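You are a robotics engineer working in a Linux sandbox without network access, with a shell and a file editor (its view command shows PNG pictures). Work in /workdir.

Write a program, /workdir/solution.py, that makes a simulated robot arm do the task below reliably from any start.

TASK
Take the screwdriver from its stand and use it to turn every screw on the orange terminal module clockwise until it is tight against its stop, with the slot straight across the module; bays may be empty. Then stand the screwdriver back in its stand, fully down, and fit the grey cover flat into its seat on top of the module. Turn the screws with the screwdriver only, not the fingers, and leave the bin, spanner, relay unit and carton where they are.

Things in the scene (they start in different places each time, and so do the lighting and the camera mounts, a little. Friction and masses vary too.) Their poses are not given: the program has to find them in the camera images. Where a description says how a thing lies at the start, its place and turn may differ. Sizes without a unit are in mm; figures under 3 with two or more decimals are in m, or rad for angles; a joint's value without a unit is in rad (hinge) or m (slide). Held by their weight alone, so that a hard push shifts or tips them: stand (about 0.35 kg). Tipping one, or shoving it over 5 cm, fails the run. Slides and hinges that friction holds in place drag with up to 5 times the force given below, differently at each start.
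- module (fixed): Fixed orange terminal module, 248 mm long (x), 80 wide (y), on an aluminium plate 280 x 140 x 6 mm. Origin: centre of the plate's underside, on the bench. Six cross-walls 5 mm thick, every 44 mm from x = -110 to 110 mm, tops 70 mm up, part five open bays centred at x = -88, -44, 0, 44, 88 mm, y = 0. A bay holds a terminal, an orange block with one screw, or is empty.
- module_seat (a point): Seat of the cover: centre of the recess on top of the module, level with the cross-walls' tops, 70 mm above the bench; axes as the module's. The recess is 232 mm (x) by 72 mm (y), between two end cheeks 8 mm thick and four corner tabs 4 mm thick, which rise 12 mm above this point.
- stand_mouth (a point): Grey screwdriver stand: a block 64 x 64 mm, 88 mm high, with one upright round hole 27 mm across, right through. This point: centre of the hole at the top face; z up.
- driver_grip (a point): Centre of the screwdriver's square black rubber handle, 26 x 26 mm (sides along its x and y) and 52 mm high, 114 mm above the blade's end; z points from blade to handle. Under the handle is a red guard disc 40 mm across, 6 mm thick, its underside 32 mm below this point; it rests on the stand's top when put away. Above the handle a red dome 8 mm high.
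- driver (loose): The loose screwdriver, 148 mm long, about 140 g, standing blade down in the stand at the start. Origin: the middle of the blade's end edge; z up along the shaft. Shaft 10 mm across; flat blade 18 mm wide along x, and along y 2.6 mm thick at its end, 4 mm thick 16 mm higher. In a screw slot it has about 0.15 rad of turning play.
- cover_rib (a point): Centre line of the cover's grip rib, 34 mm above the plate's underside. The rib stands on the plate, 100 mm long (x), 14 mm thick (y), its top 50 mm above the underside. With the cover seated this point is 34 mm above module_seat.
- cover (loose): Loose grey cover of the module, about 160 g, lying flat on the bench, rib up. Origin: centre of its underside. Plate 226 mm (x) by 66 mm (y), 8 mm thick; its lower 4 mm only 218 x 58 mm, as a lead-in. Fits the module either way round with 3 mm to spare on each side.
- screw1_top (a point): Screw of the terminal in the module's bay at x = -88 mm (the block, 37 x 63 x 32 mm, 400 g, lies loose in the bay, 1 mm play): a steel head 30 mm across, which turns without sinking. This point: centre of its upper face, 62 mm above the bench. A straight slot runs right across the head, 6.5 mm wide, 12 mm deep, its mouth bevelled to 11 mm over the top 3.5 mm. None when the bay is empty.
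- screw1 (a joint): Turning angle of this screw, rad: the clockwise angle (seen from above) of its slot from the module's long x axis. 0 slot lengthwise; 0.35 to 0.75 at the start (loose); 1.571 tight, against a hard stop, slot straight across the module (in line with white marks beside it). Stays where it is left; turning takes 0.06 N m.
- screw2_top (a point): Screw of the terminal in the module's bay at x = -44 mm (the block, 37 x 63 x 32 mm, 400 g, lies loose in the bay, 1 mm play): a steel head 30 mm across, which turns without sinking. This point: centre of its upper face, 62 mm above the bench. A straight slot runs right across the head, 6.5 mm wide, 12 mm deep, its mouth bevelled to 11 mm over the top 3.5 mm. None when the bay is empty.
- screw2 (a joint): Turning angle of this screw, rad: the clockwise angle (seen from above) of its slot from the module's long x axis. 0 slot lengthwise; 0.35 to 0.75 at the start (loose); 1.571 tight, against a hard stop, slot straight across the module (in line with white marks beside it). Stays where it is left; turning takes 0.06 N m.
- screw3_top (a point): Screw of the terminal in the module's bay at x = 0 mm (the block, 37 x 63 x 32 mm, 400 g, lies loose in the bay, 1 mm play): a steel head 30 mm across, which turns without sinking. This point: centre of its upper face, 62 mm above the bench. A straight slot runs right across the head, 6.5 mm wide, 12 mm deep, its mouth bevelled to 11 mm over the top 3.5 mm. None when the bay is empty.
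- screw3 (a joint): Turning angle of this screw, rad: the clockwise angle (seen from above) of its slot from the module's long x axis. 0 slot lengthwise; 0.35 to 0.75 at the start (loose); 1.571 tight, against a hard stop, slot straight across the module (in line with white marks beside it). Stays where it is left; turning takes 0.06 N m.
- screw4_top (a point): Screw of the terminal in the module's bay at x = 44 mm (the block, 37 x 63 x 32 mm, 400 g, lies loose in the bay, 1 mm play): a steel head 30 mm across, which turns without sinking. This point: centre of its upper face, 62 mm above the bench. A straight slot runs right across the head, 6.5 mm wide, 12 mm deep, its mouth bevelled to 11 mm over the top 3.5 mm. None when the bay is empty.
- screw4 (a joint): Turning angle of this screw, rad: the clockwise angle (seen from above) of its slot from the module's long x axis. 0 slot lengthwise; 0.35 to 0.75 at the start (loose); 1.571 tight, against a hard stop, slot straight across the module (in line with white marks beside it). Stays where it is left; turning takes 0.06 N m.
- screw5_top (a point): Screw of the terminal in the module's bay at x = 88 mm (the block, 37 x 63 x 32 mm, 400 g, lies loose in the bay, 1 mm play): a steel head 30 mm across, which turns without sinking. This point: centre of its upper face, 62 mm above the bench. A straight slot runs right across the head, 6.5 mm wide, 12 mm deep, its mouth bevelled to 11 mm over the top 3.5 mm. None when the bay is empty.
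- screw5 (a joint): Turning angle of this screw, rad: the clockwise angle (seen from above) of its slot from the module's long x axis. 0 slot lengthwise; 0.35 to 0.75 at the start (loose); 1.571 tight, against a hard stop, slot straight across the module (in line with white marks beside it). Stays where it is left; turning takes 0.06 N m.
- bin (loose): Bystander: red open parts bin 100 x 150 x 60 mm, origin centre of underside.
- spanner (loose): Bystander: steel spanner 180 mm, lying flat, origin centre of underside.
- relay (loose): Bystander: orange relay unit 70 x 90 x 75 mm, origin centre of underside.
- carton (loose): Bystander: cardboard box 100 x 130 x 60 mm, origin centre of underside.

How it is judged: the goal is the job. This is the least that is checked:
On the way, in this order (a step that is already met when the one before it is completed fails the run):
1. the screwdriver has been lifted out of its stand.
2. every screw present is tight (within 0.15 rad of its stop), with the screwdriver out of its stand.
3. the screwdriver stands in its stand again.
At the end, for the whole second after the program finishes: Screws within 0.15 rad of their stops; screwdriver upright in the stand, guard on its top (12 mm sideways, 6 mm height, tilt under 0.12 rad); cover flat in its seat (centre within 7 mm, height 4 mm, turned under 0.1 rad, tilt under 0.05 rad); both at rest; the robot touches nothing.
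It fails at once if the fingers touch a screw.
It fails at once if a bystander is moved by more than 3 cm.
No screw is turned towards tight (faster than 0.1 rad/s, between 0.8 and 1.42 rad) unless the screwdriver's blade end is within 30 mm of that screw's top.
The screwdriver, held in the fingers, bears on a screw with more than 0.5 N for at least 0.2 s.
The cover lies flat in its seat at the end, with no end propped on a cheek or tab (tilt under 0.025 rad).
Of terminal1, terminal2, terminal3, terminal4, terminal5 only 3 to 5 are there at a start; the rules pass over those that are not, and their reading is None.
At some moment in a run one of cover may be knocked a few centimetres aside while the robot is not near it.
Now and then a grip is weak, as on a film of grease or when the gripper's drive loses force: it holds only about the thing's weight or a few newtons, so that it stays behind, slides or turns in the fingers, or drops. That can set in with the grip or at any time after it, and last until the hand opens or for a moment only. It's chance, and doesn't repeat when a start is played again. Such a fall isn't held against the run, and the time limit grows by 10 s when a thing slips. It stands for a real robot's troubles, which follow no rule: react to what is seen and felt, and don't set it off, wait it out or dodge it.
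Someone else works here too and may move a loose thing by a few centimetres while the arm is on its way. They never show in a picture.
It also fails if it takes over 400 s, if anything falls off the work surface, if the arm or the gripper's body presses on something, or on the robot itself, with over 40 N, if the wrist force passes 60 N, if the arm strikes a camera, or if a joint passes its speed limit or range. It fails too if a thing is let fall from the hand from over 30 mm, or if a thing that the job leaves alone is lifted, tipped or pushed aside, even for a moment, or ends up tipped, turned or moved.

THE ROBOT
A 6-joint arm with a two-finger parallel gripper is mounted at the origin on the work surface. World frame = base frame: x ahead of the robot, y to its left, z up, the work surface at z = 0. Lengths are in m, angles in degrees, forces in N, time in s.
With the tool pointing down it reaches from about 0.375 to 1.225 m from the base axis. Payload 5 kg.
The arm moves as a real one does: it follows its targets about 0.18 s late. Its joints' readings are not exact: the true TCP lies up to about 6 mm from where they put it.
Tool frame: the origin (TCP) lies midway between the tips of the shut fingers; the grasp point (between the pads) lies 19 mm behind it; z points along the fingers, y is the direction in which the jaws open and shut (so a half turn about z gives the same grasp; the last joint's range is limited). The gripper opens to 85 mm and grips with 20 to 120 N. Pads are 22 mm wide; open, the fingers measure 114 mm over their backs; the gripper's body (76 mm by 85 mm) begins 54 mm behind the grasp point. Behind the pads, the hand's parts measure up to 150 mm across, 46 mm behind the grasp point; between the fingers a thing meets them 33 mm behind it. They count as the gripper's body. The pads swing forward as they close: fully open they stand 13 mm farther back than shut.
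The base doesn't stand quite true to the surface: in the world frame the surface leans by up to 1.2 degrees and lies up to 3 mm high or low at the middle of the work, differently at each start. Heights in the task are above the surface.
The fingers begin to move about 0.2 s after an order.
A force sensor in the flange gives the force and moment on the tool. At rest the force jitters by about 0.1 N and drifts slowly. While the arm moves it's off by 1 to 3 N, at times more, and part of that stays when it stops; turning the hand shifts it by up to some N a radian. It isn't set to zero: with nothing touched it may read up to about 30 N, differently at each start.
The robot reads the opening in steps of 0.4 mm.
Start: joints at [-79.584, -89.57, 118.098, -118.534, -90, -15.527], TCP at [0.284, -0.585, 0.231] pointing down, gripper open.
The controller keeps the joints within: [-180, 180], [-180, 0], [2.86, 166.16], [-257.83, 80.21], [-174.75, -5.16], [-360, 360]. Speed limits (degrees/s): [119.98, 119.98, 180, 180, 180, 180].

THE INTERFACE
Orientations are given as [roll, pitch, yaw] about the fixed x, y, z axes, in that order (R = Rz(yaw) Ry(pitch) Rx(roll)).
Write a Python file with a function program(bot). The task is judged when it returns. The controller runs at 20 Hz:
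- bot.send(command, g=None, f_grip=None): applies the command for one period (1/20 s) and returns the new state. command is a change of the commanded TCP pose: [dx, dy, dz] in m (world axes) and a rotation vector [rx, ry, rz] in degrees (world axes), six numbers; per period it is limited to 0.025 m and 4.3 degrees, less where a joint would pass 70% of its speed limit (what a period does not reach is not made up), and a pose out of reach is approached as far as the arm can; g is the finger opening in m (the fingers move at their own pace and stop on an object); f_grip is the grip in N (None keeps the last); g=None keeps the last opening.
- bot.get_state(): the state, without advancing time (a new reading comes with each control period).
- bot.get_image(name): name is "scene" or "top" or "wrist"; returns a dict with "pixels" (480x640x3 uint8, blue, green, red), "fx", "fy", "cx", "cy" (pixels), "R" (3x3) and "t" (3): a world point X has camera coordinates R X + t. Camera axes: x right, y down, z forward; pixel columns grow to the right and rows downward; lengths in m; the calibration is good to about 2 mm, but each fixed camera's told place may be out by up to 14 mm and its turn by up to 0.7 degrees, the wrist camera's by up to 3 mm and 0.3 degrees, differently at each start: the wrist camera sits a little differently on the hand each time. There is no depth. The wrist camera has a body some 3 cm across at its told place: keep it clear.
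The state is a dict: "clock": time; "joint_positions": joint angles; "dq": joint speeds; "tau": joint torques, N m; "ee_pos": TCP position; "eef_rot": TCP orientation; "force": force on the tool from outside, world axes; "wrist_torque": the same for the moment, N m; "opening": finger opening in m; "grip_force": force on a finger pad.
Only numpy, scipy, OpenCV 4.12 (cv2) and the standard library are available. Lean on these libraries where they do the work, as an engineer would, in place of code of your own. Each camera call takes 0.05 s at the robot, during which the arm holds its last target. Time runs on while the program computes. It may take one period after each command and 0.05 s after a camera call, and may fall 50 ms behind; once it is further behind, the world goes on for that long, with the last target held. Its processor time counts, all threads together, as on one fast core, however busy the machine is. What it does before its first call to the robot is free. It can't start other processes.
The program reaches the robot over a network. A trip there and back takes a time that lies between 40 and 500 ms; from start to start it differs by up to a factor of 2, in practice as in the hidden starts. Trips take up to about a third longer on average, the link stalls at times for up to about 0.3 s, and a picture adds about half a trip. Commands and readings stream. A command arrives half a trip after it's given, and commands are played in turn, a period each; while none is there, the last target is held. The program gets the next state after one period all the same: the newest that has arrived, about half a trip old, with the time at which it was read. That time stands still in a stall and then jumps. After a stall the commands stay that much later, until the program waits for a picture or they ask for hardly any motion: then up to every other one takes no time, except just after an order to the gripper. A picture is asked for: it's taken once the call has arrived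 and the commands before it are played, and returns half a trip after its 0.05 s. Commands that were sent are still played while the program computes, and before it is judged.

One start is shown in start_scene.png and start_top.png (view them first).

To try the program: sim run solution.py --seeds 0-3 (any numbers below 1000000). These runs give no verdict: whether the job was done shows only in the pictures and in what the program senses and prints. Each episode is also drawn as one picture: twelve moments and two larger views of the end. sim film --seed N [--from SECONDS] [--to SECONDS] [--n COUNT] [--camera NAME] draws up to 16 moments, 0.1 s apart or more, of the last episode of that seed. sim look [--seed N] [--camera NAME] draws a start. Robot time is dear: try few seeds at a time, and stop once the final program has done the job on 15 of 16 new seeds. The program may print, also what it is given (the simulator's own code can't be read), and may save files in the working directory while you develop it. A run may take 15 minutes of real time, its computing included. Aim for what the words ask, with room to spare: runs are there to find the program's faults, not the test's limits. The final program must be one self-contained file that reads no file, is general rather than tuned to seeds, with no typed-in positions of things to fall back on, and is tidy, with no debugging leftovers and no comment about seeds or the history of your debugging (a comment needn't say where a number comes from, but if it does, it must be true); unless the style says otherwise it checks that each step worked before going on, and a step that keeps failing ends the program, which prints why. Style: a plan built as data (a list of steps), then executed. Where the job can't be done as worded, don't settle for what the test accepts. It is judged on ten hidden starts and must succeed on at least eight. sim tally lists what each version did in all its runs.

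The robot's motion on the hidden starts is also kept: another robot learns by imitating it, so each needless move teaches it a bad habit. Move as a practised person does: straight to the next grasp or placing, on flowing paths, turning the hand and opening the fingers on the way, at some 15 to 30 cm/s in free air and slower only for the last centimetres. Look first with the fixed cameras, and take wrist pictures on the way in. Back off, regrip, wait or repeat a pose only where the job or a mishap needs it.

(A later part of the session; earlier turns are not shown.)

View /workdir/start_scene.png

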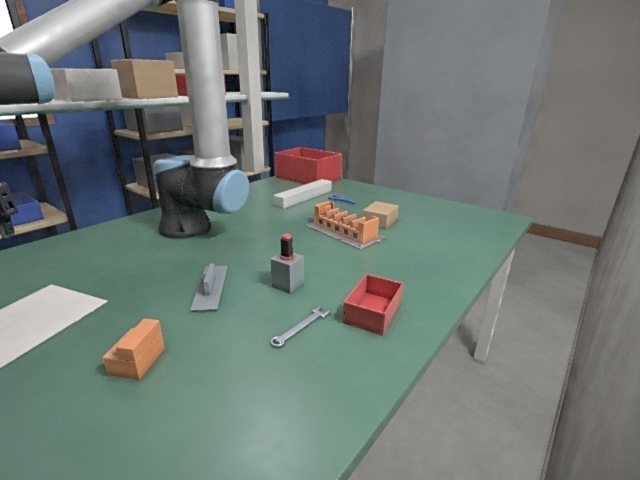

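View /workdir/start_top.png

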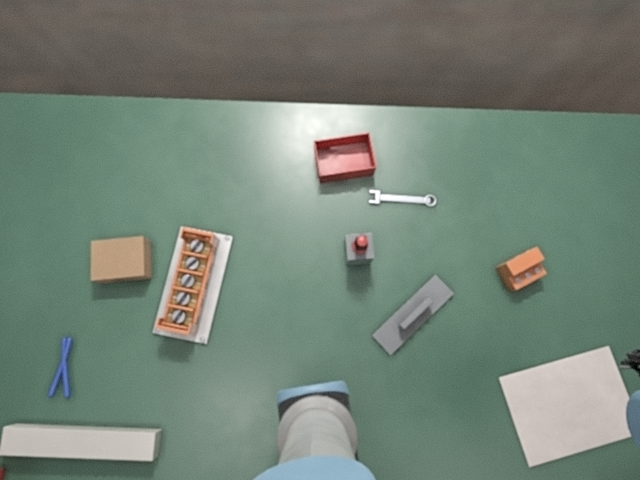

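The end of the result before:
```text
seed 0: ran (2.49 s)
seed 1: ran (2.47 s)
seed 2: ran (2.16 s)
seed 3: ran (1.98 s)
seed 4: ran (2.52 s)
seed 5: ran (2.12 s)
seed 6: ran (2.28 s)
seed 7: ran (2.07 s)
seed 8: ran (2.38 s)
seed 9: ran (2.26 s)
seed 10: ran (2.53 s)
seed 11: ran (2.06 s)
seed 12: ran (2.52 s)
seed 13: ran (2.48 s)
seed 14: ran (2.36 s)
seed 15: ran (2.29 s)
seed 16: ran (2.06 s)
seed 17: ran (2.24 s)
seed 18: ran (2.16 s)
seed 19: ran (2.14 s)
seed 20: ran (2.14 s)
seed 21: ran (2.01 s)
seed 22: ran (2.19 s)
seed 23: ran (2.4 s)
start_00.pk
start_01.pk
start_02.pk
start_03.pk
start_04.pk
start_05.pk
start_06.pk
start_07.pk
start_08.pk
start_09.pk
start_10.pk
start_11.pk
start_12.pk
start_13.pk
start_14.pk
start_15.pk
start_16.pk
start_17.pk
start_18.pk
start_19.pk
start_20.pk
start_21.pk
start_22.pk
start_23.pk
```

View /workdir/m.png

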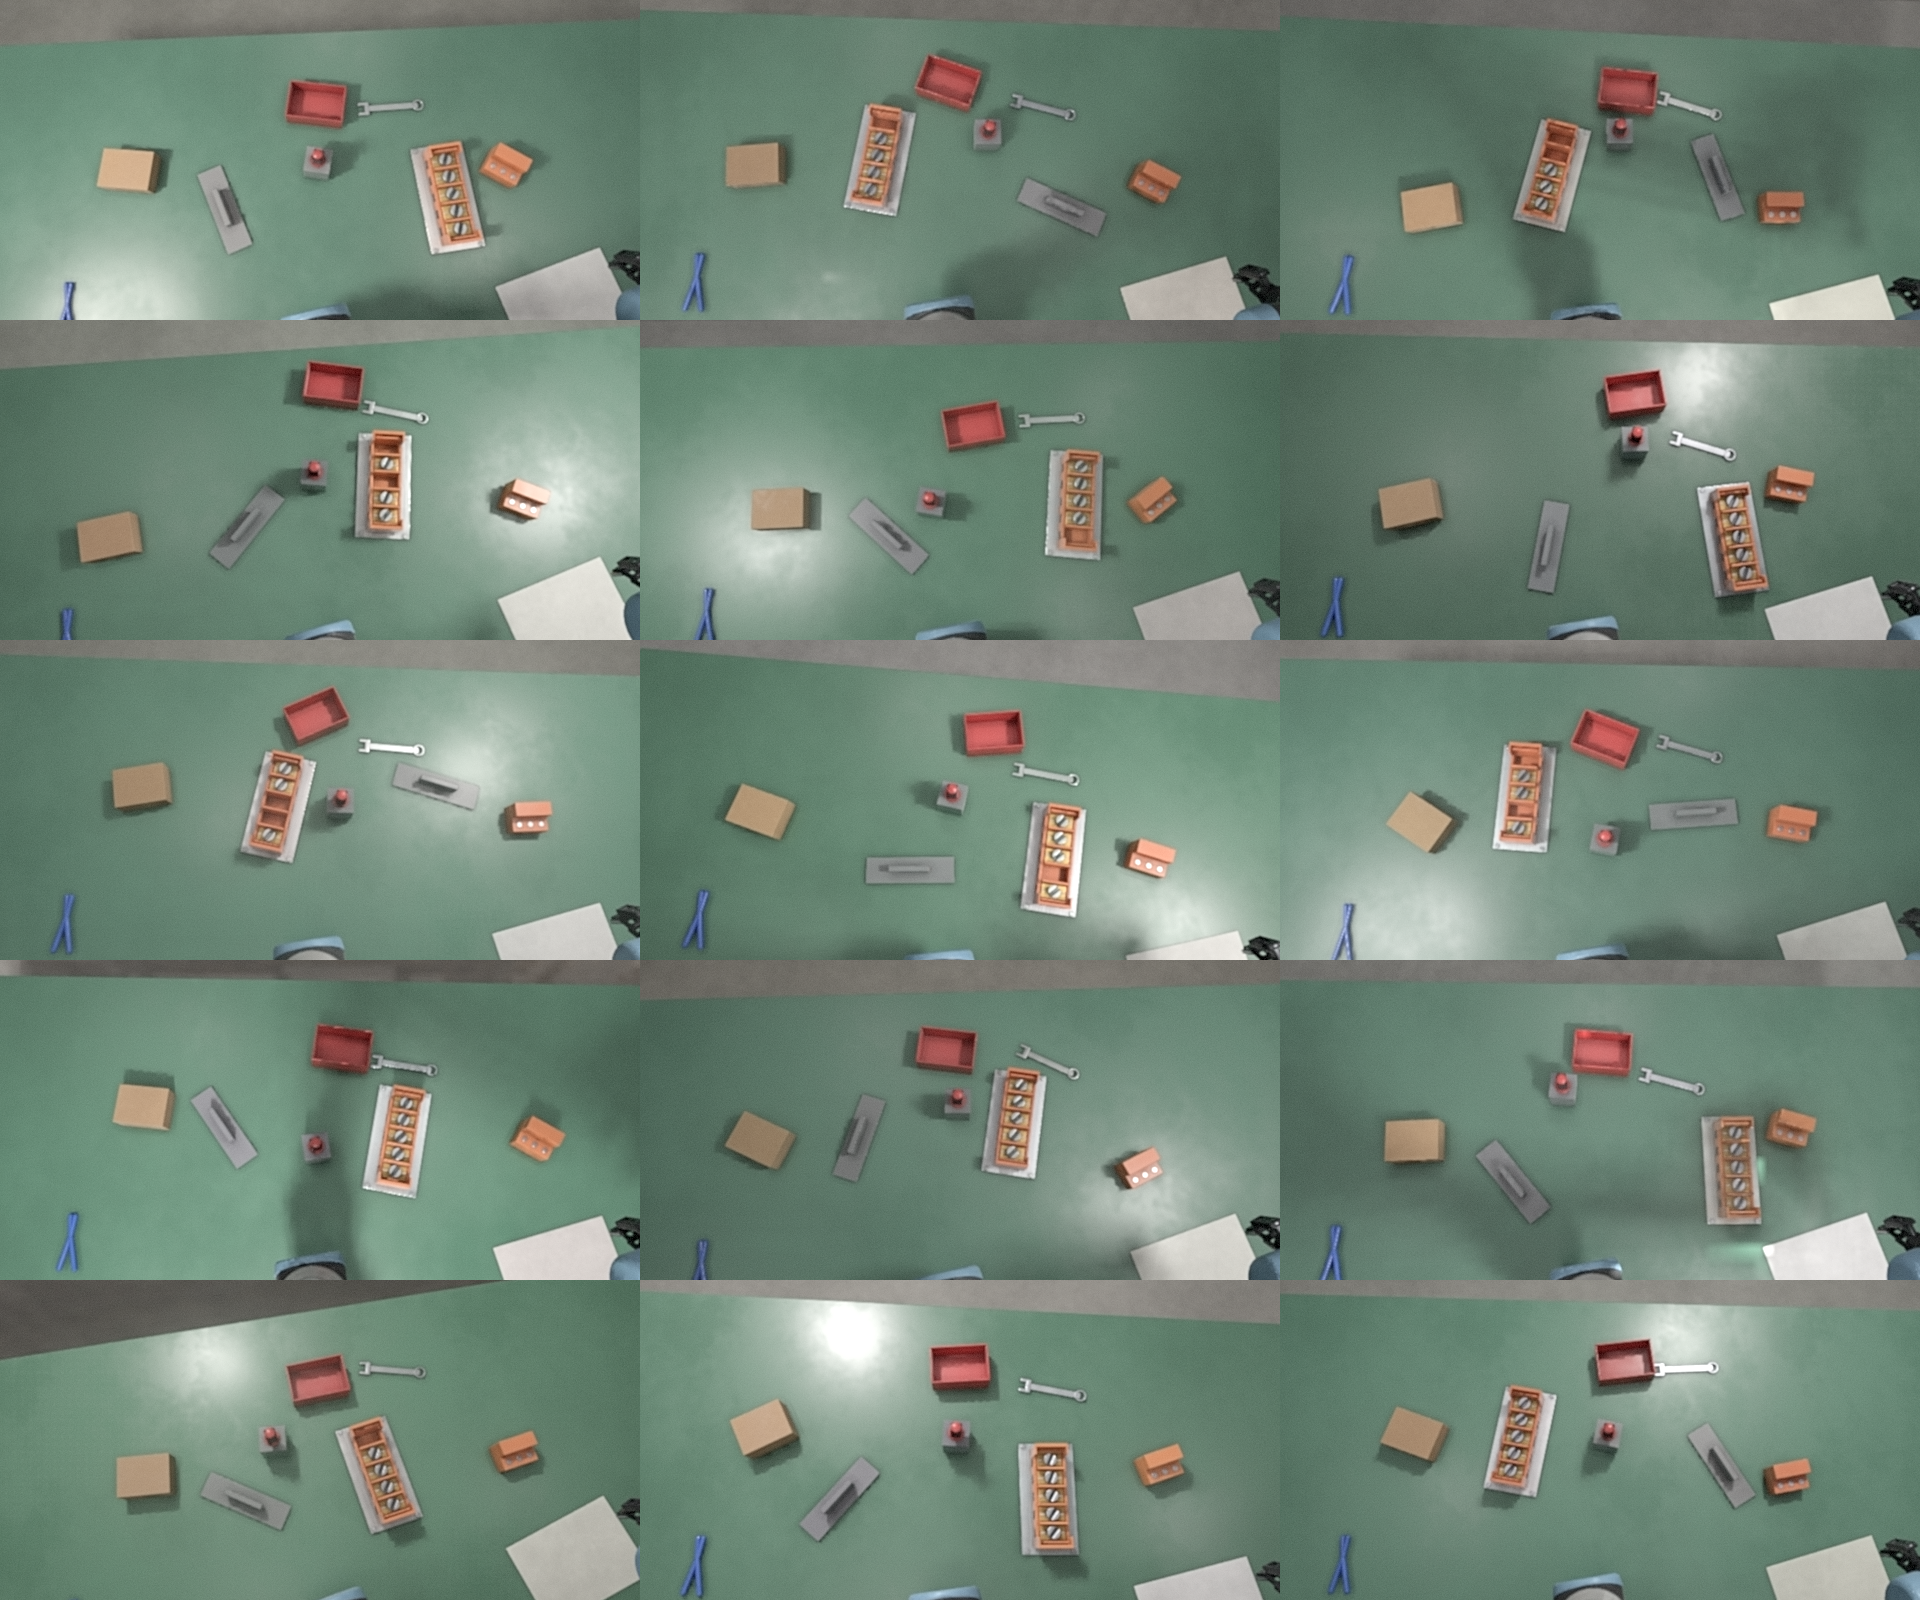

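```bash
cd /workdir; cat > t0.py <<'E'
import cv2,numpy as np,pickle
rows=[]
for i in (0,2,15,22):
    im=pickle.load(open(f'd/start_{i:02d}.pk','rb'))['top']['pixels'][120:360,120:560]
    f=cv2.GaussianBlur(im.astype(np.float32),(0,0),.8); b,g,r=cv2.split(f); s=b+g+r+30
    a=[im]+[cv2.cvtColor(np.clip(x,0,255).astype(np.uint8),cv2.COLOR_GRAY2BGR) for x in (128+(g-(r+b)/2)/s*1500,128+(r-g)/s*400,128+(g-b)/s*800)]
    rows.append(np.hstack(a))
cv2.imwrite('m.png',np.vstack(rows))
E
python3 t0.py
```

View /workdir/m.png

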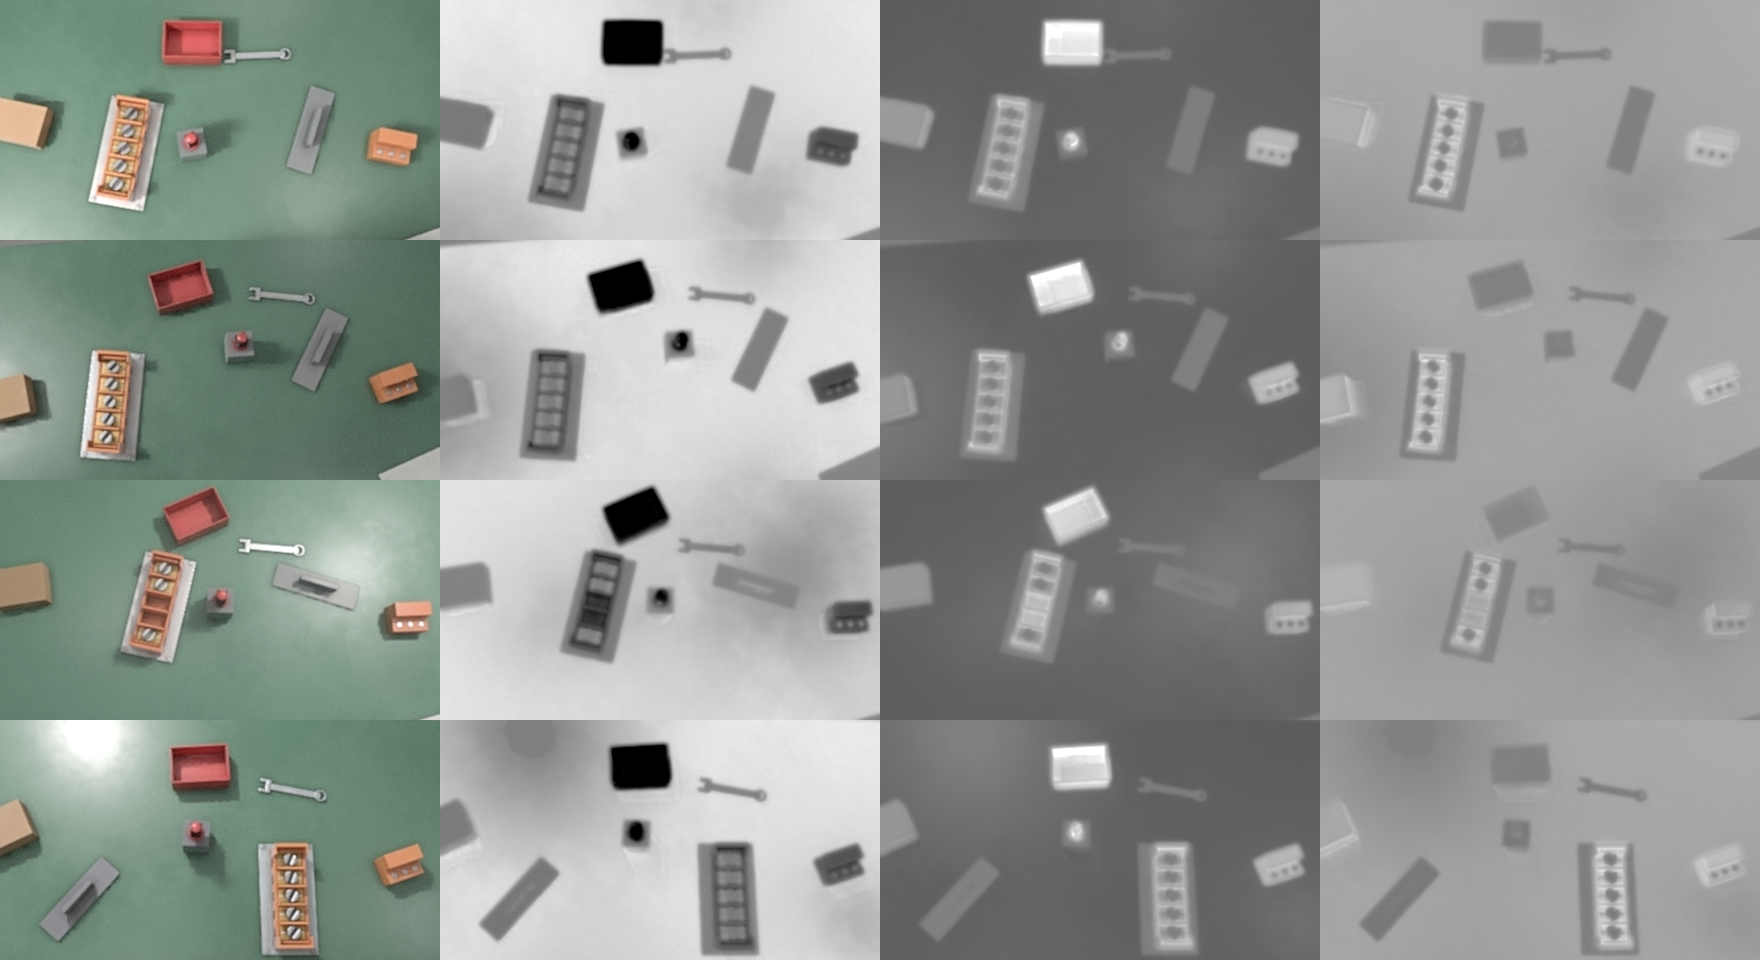

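```bash
cd /workdir; cat > vis0.py <<'E'
import cv2, numpy as np
from scipy.spatial.transform import Rotation as Rot
class View:
    def __init__(s, im):
        s.px=im['pixels']; s.K=np.array([[im['fx'],0,im['cx']],[0,im['fy'],im['cy']],[0,0,1.]])
        s.R=np.array(im['R']); s.t=np.array(im['t']); s.C=-s.R.T@s.t
    def project(s,X):
        p=(np.asarray(X)@s.R.T+s.t)@s.K.T
        return p[...,:2]/p[...,2:]
    def plan(s,z,x0,y0,nx,ny,res):
        A=np.array([[res,0,x0],[0,res,y0],[0,0,z]])
        H=s.K@(s.R@A+np.outer(s.t,[0,0,1]))
        return cv2.warpPerspective(s.px,H,(nx,ny),flags=cv2.INTER_LINEAR|cv2.WARP_INVERSE_MAP)
def chroma(img):
    b,g,r=cv2.split(img.astype(np.float32)); s=b+g+r+30
    return (g-(r+b)/2)/s,(r-g)/s,(g-b)/s
X0,Y0=.25,-.6
def coarse(v):
    res=.003; nx,ny=250,400
    gr,rg,gb=chroma(v.plan(.07,X0,Y0,nx,ny,res))
    m=((rg>.07)&(gb>.04)).astype(np.uint8)
    m=cv2.morphologyEx(m,cv2.MORPH_CLOSE,np.ones((3,3),np.uint8))
    best=None
    for c in cv2.findContours(m,cv2.RETR_EXTERNAL,cv2.CHAIN_APPROX_SIMPLE)[0]:
        (u,w),(a,b),ang=cv2.minAreaRect(c)
        if a<b: a,b,ang=b,a,ang+90
        e=abs(a*res-.25)+abs(b*res-.085)
        if best is None or e<best[0]: best=(e,X0+u*res,Y0+w*res,np.radians((ang+90)%180-90))
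    mod=best
    gr,rg,gb=chroma(v.plan(.12,X0,Y0,nx,ny,res))
    red=np.clip(rg-2*np.abs(gb),0,.15)
    sc=cv2.blur(red,(9,9))*1.5-cv2.blur(red,(25,25))*2.5
    _,e,_,(u,w)=cv2.minMaxLoc(sc); st=(e,X0+u*res,Y0+w*res)
    res=.005; n=260; xc,yc=.6,0
    gr,rg,gb=chroma(v.plan(.008,xc-n/2*res,yc-n/2*res,n,n,res))
    f=np.clip(1-np.sqrt(gr**2+.3*rg**2)/.06,0,1)
    best=(-9,)
    for ang in range(0,180,6):
        M=cv2.getRotationMatrix2D((n/2,n/2),ang,1); g=cv2.warpAffine(f,M,(n,n),borderValue=1)
        ins=cv2.blur(g,(15,11)); ins=np.minimum(ins,np.minimum(np.roll(ins,14,1),np.roll(ins,-14,1)))
        a=cv2.blur(g,(45,3)); b=cv2.blur(g,(3,13))
        o=np.stack([np.roll(a,9,0),np.roll(a,-9,0),np.roll(b,25,1),np.roll(b,-25,1)])
        sc=ins-.5*o.mean(0)-.5*o.max(0)
        _,e,_,p=cv2.minMaxLoc(sc)
        if e>best[0]:
            u,w=cv2.invertAffineTransform(M)@[*p,1]; best=(e,xc+(u-n/2)*res,yc+(w-n/2)*res,np.radians(ang))
    return mod,st,best
if __name__=='__main__':
    import pickle,time
    for i in range(24):
        v=View(pickle.load(open(f'd/start_{i:02d}.pk','rb'))['top']); t=time.time(); r=coarse(v)
        print(i,*[np.round(x,3) for x in r],round(time.time()-t,3))
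E
python3 vis0.py
```

```text
0 [ 0.006  0.552  0.195 -0.195] [0.122 0.553 0.03 ] [ 0.794  0.592 -0.276  2.723] 0.032
1 [ 0.006  0.433 -0.215  0.187] [ 0.118  0.598 -0.024] [0.899 0.501 0.296 0.209] 0.028
2 [ 0.005  0.536  0.245 -0.159] [ 0.109  0.646 -0.093] [ 0.949  0.628 -0.311  2.513] 0.027
3 [ 0.004  0.55  -0.215  0.027] [0.133 0.547 0.087] [0.736 0.593 0.274 0.209] 0.029
4 [ 0.003  0.499  0.302 -0.185] [0.112 0.685 0.111] [ 0.947  0.5   -0.144  2.618] 0.027
5 [ 0.004  0.562 -0.202 -0.116] [0.125 0.583 0.036] [0.89  0.615 0.216 1.047] 0.029
6 [ 0.001  0.464  0.202 -0.041] [0.123 0.568 0.015] [ 0.824  0.648 -0.163  0.314] 0.028
7 [ 0.002  0.464 -0.231 -0.105] [ 0.121  0.625 -0.096] [0.673 0.649 0.185 1.047] 0.028
8 [0.006 0.557 0.288 0.115] [ 0.117  0.586 -0.123] [ 0.869  0.503 -0.296  2.304] 0.028
9 [ 0.014  0.526 -0.301  0.094] [0.121 0.622 0.027] [0.889 0.516 0.275 0.419] 0.027
10 [ 0.     0.598  0.215 -0.144] [ 0.114  0.661 -0.063] [ 0.894  0.475 -0.256  1.152] 0.026
11 [ 0.002  0.563  0.154 -0.182] [ 0.114  0.67  -0.012] [ 0.91   0.576 -0.279  0.419] 0.027
12 [ 0.004  0.59  -0.142 -0.144] [0.127 0.613 0.036] [0.839 0.511 0.215 2.409] 0.027
13 [ 0.006  0.557 -0.268 -0.104] [0.128 0.553 0.102] [0.93  0.105 0.535 1.571] 0.027
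14 [ 0.012  0.449 -0.318  0.169] [ 0.12   0.685 -0.06 ] [0.895 0.425 0.149 3.037] 0.027
15 [ 0.007  0.588  0.146 -0.187] [ 0.126  0.592 -0.015] [0.896 0.09  0.525 1.571] 0.029
16 [ 0.003  0.497 -0.229 -0.067] [0.121 0.619 0.045] [0.849 0.43  0.133 1.676] 0.029
17 [ 0.001  0.606  0.238 -0.039] [0.138 0.487 0.03 ] [ 0.837  0.56  -0.195  1.676] 0.029
18 [ 0.007  0.55  -0.163 -0.176] [0.134 0.514 0.045] [0.909 0.574 0.29  0.628] 0.029
19 [ 0.009  0.629 -0.121 -0.182] [0.121 0.67  0.024] [0.887 0.598 0.285 2.827] 0.029
20 [ 0.009  0.477 -0.35   0.   ] [0.106 0.679 0.093] [0.912 0.441 0.214 0.733] 0.028
21 [ 0.005  0.53  -0.12   0.155] [0.111 0.655 0.132] [0.785 0.517 0.227 1.047] 0.028
22 [ 0.005  0.475 -0.2    0.053] [0.126 0.607 0.036] [0.86  0.445 0.323 2.513] 0.027
23 [ 0.002  0.595  0.218 -0.159] [ 0.135  0.595 -0.009] [ 0.768  0.538 -0.313  0.524] 0.027
```

```bash
cd /workdir; sed -i 's|        _,e,_,p=cv2.minMaxLoc(sc)|        ok=np.zeros((n,n),np.uint8); ok[65:200,20:240]=1\n        _,e,_,p=cv2.minMaxLoc(sc,cv2.warpAffine(ok,M,(n,n)))|' vis0.py; python3 vis0.py | sed -n '14p;16p'
cat > p1_body.py <<'E'
import pickle,os
class Arm:
    def __init__(s,bot):
        s.bot=bot; st=bot.get_state(); s.p=np.array(st['ee_pos']); s.R=Rot.from_euler('xyz',st['eef_rot'],degrees=True); s.log=[]; s.g=None;s.f=None
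    def step(s,p,R):
        st=s.bot.send([*(p-s.p),*(R*s.R.inv()).as_rotvec(degrees=True)],g=s.g,f_grip=s.f); s.p=p.copy(); s.R=R; s.log.append((p.copy(),R.as_euler('xyz',degrees=True),st)); return st
    def move(s,p,yaw,v=.25,T=None):
        p=np.array(p,float); R=Rot.from_euler('xyz',[180,0,yaw],degrees=True); p0,R0=s.p,s.R; rv=(R*R0.inv()).as_rotvec()
        T=T or max(np.linalg.norm(p-p0)/v*1.5,np.linalg.norm(rv)/1.3*1.5,.3); n=int(T*20)+1
        for i in range(1,n+1):
            u=i/n; u=u*u*(3-2*u); s.step(p0+u*(p-p0),Rot.from_rotvec(rv*u)*R0)
    def wait(s,n):
        for _ in range(n): s.step(s.p,s.R)
def program(bot):
    pics=[]; a=Arm(bot)
    def snap(tag,n='wrist'):
        im=bot.get_image(n); pics.append((tag,im,bot.get_state(),a.p.copy(),a.R.as_matrix())); return View(im)
    mod,st,cov=coarse(snap('top','top'))
    a.g=.06
    a.move([st[1],st[2],.24],0); snap('stand_moving'); a.wait(6); snap('stand')
    a.move([st[1],st[2],.19],0); a.wait(6); snap('stand_low')
    a.move([st[1],st[2],.22],-60); a.wait(6); snap('stand_turn')
    a.move([mod[1],mod[2],.2],-30); a.wait(6); snap('mod')
    a.move([mod[1],mod[2],.18],-90); a.wait(6); snap('mod90')
    a.move([mod[1],mod[2],.22],0); a.wait(6); snap('mod0')
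    a.move([cov[1],cov[2],.22],(np.degrees(cov[3])+90)%180-90); a.wait(6); snap('cov')
    a.move([cov[1],cov[2],.13],(np.degrees(cov[3])+90)%180-90); a.wait(6); snap('cov_low')
    pickle.dump((pics,a.log),open('d/p1_%02d.pk'%len([f for f in os.listdir('d') if f.startswith('p1')]),'wb'))
E
(sed '/^if __name__/,$d' vis0.py; cat p1_body.py) > probe1.py; time sim run probe1.py --seeds 2;  sim run probe1.py --seeds 5
cat > mont.py <<'E'
import cv2,numpy as np,pickle,sys
def mont(ims,n=3,out='m.png'):
    ims=list(ims)
    while len(ims)%n: ims.append(ims[0]*0)
    cv2.imwrite(out,np.vstack([np.hstack(ims[i:i+n]) for i in range(0,len(ims),n)]))
if __name__=='__main__':
    pics=pickle.load(open(sys.argv[1],'rb'))[0]
    mont([p[1]['pixels'] for p in pics[1:]],out=sys.argv[2])
E
python3 mont.py d/p1_00.pk m.png; python3 mont.py d/p1_01.pk m2.png
```

View /workdir/m.png

View /workdir/m2.png

```text
13 [ 0.006  0.557 -0.268 -0.104] [0.128 0.553 0.102] [0.775 0.482 0.22  0.838] 0.032
15 [ 0.007  0.588  0.146 -0.187] [ 0.126  0.592 -0.015] [ 0.3    0.654 -0.27   1.257] 0.033
seed 2: ran (22.85 s)
  peaks (forces smoothed over 0.04 s; joint_speed as a share of its limit): {'wrist_N': 1.55, 'joint_speed': 0.4}; upsets: ['cover was moved 19 mm at 20.8 s']
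seed 2 drawn, picture: /workdir/pics/film_27_2.png
1 run
seed 5: ran (21.49 s)
  peaks (forces smoothed over 0.04 s; joint_speed as a share of its limit): {'wrist_N': 1.33, 'joint_speed': 0.4}
seed 5 drawn, picture: /workdir/pics/film_28_5.png
1 run

real	0m17.586s
user	0m0.023s
sys	0m0.004s
```

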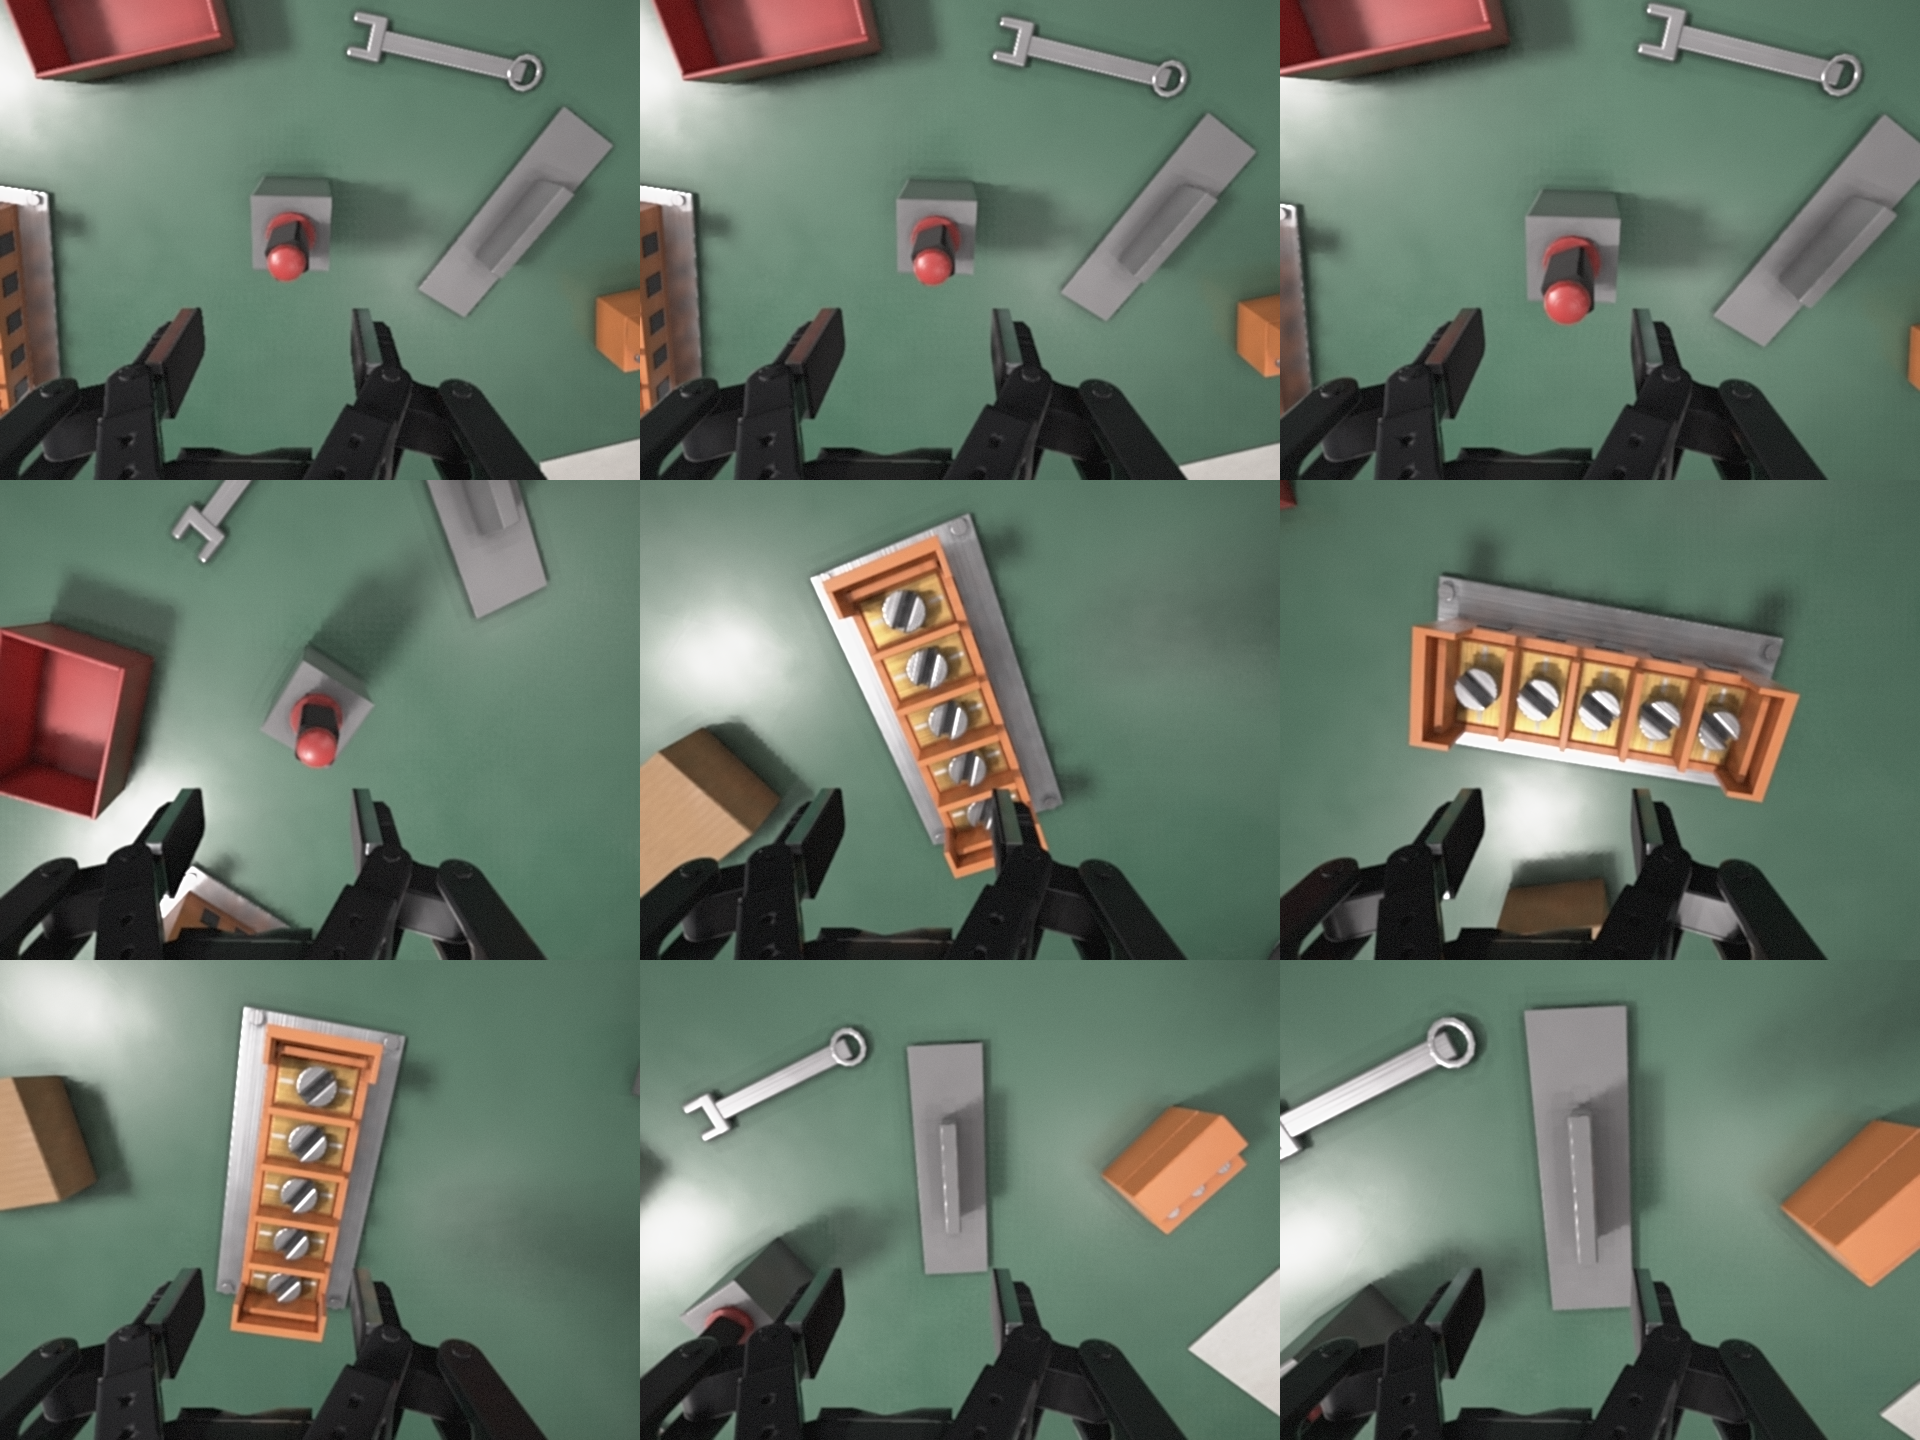

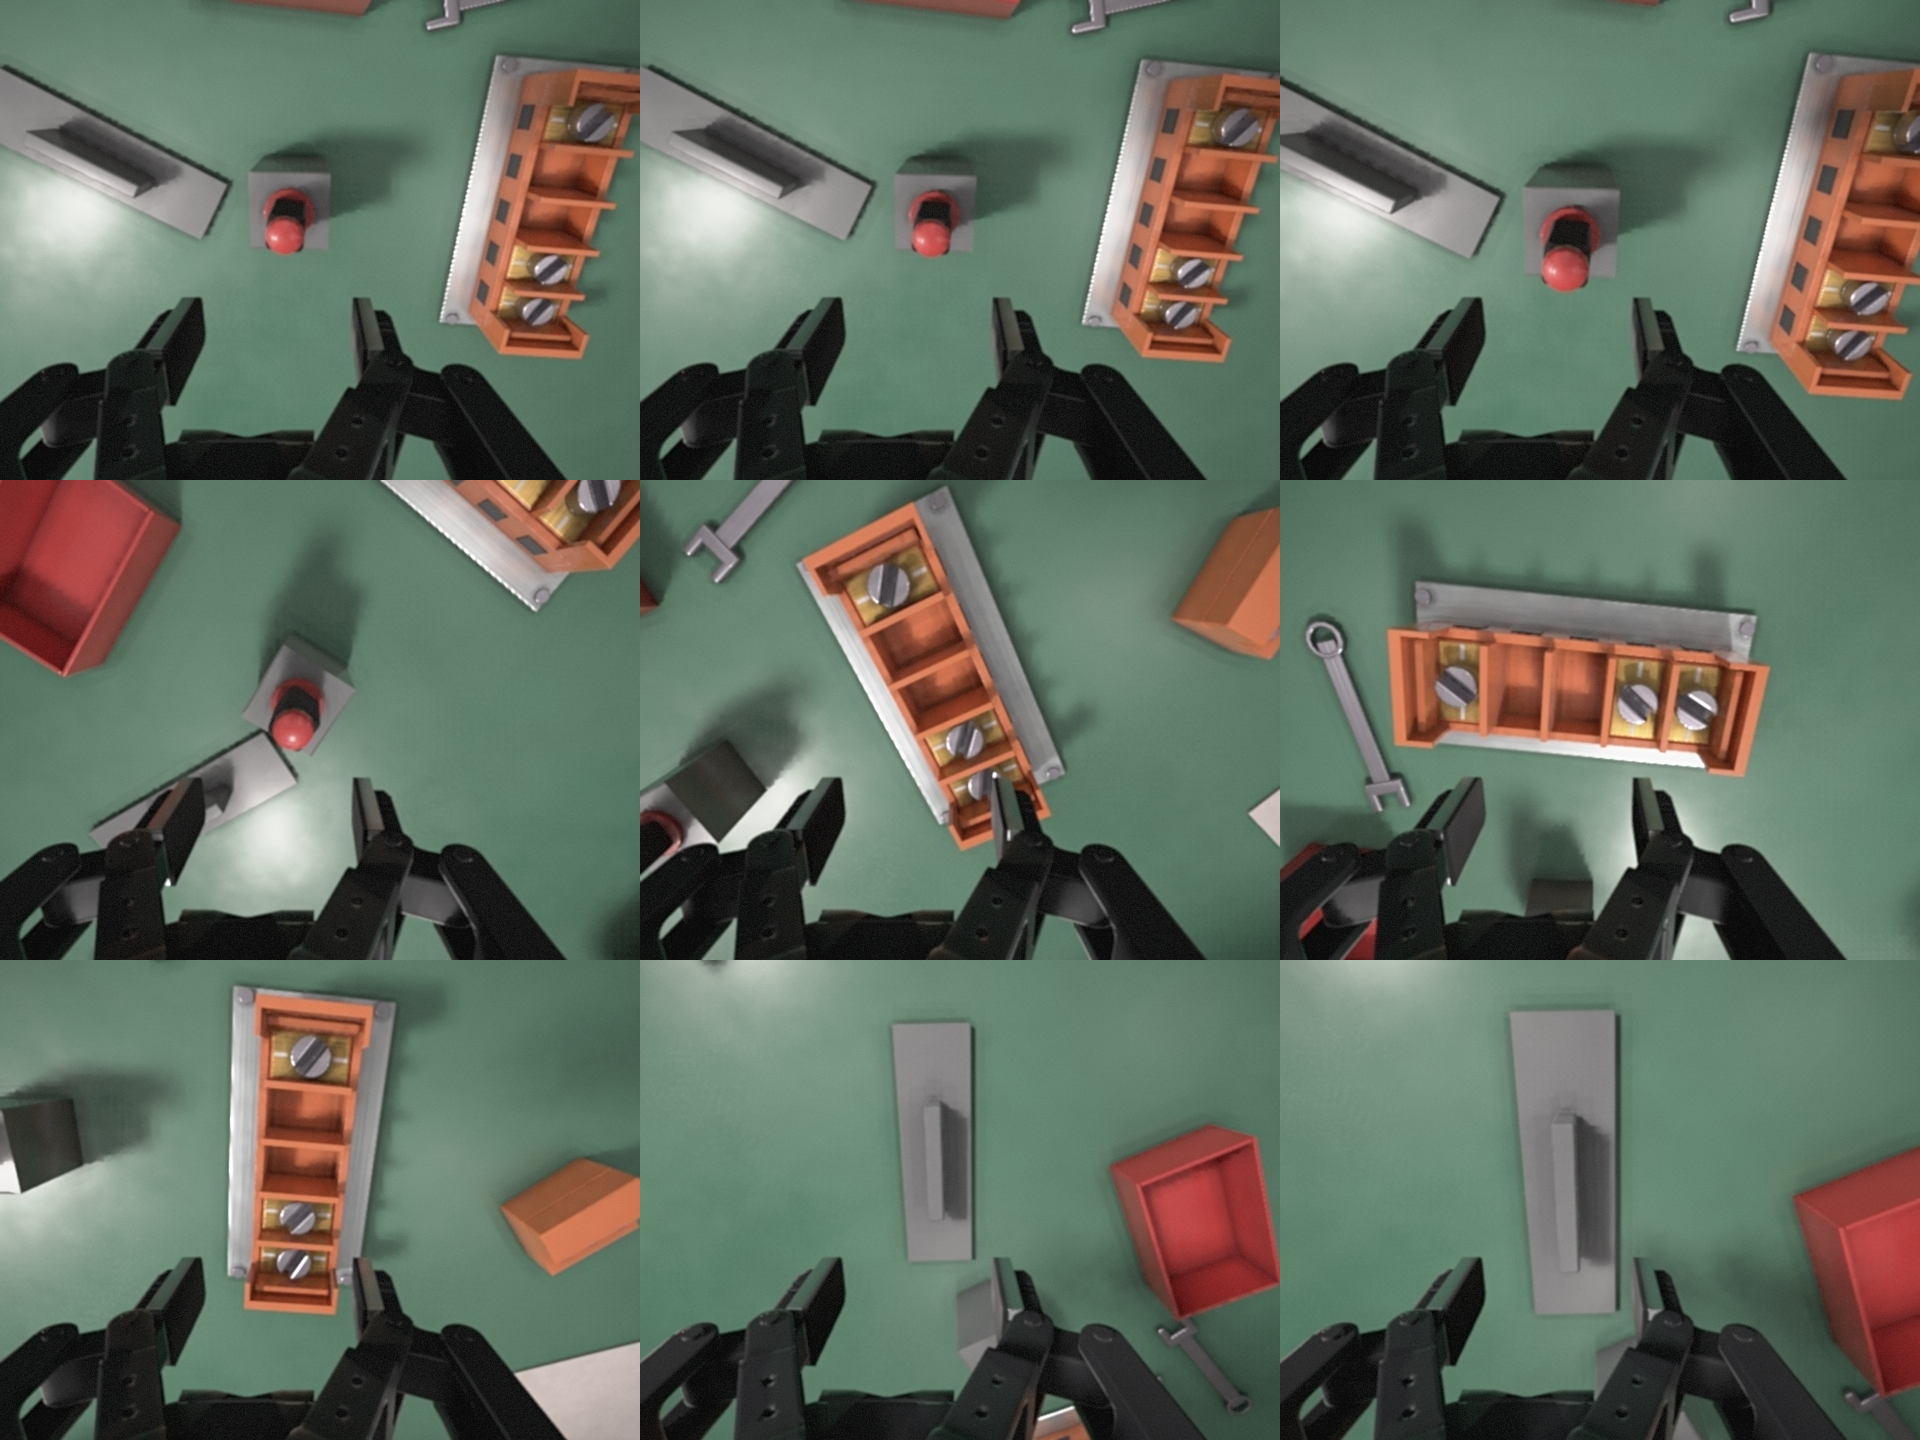

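```bash
cd /workdir; python3 -c "
from mont import *
a=pickle.load(open('d/p1_00.pk','rb'))[0];b=pickle.load(open('d/p1_01.pk','rb'))[0]
def z(p,x,y,s=160): return cv2.resize(p[1]['pixels'][y:y+s,x:x+s],(640,640),interpolation=cv2.INTER_CUBIC)
mont([z(a[3],210,180),z(b[3],210,140),z(a[4],240,150),z(a[6],120,130),z(b[6],340,160),z(b[7],230,20)])
for p in a: print(p[0],p[2]['clock'],p[2]['ee_pos']-p[3],p[2]['force'],p[2]['wrist_torque'],p[2]['opening'])
R=np.array(a[2][1]['R']);t=np.array(a[2][1]['t']);print(a[2][4].T@(-R.T@t-a[2][2]['ee_pos']),a[2][4].T@R.T)
"
```

View /workdir/m.png

```text
top 0.2917 [-2.36012640e-05 -3.40023833e-05  1.77963150e-05] [-0.10660706 -1.39502823 -7.37855249] [ 0.06116287 -0.11248691  0.019995  ] 0.085344
stand_moving 4.4667 [-5.13555181e-04 -7.02239813e-04  1.99202811e-06] [-0.01015759  1.2492811  -7.19595537] [ 0.11942935 -0.0029712   0.00118378] 0.059816999999999995
stand 5.225 [-2.84953925e-05 -1.58923481e-05 -1.40314408e-06] [-0.13401001  0.73516792 -6.94569863] [ 0.09838061 -0.00039238 -0.00094838] 0.059816999999999995
stand_low 6.325 [-2.63539297e-05 -3.81199127e-06  1.46744141e-04] [ 0.54955085 -0.13138503 -7.3585052 ] [0.11182875 0.00860131 0.01124293] 0.059816999999999995
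stand_turn 8.3583 [-7.97216749e-06 -5.64113393e-06  2.17944392e-05] [-0.55319911 -1.66354216 -8.09952685] [ 0.0700819  -0.10078645  0.01854422] 0.059816999999999995
mod 11.275 [-1.17644009e-06 -1.12161648e-04  1.11863696e-05] [ 0.09556267 -0.63004803 -6.71890113] [ 0.08571383 -0.0494015   0.0176819 ] 0.059816999999999995
mod90 13.3 [-1.84196726e-05 -1.77198716e-05 -2.25625092e-06] [-1.23441947 -2.85091684 -6.97369923] [ 0.00785596 -0.10691269  0.04593142] 0.059816999999999995
mod0 15.9167 [-3.00601314e-06  1.05700164e-05  1.47949478e-05] [-1.1276315   1.15108115 -7.86675384] [ 0.11342055  0.00999344 -0.02042189] 0.059816999999999995
cov 20.0917 [-4.43322006e-05  8.04681256e-05 -8.62138091e-06] [-0.08057467 -0.29613717 -8.29633658] [ 0.09313413 -0.08526439  0.0059186 ] 0.059816999999999995
cov_low 21.4 [-3.86333132e-05 -1.66769344e-05  1.19579693e-04] [ 0.03145697 -0.92681399 -7.71267218] [ 0.09024845 -0.06320047  0.00399468] 0.059816999999999995
[ 0.08382621  0.01780781 -0.14253354] [[-2.07742405e-04 -9.44802031e-01 -3.27641692e-01]
 [ 9.99999978e-01 -1.94860727e-04 -7.21446324e-05]
 [ 4.31789689e-06 -3.27641700e-01  9.44802052e-01]]
```

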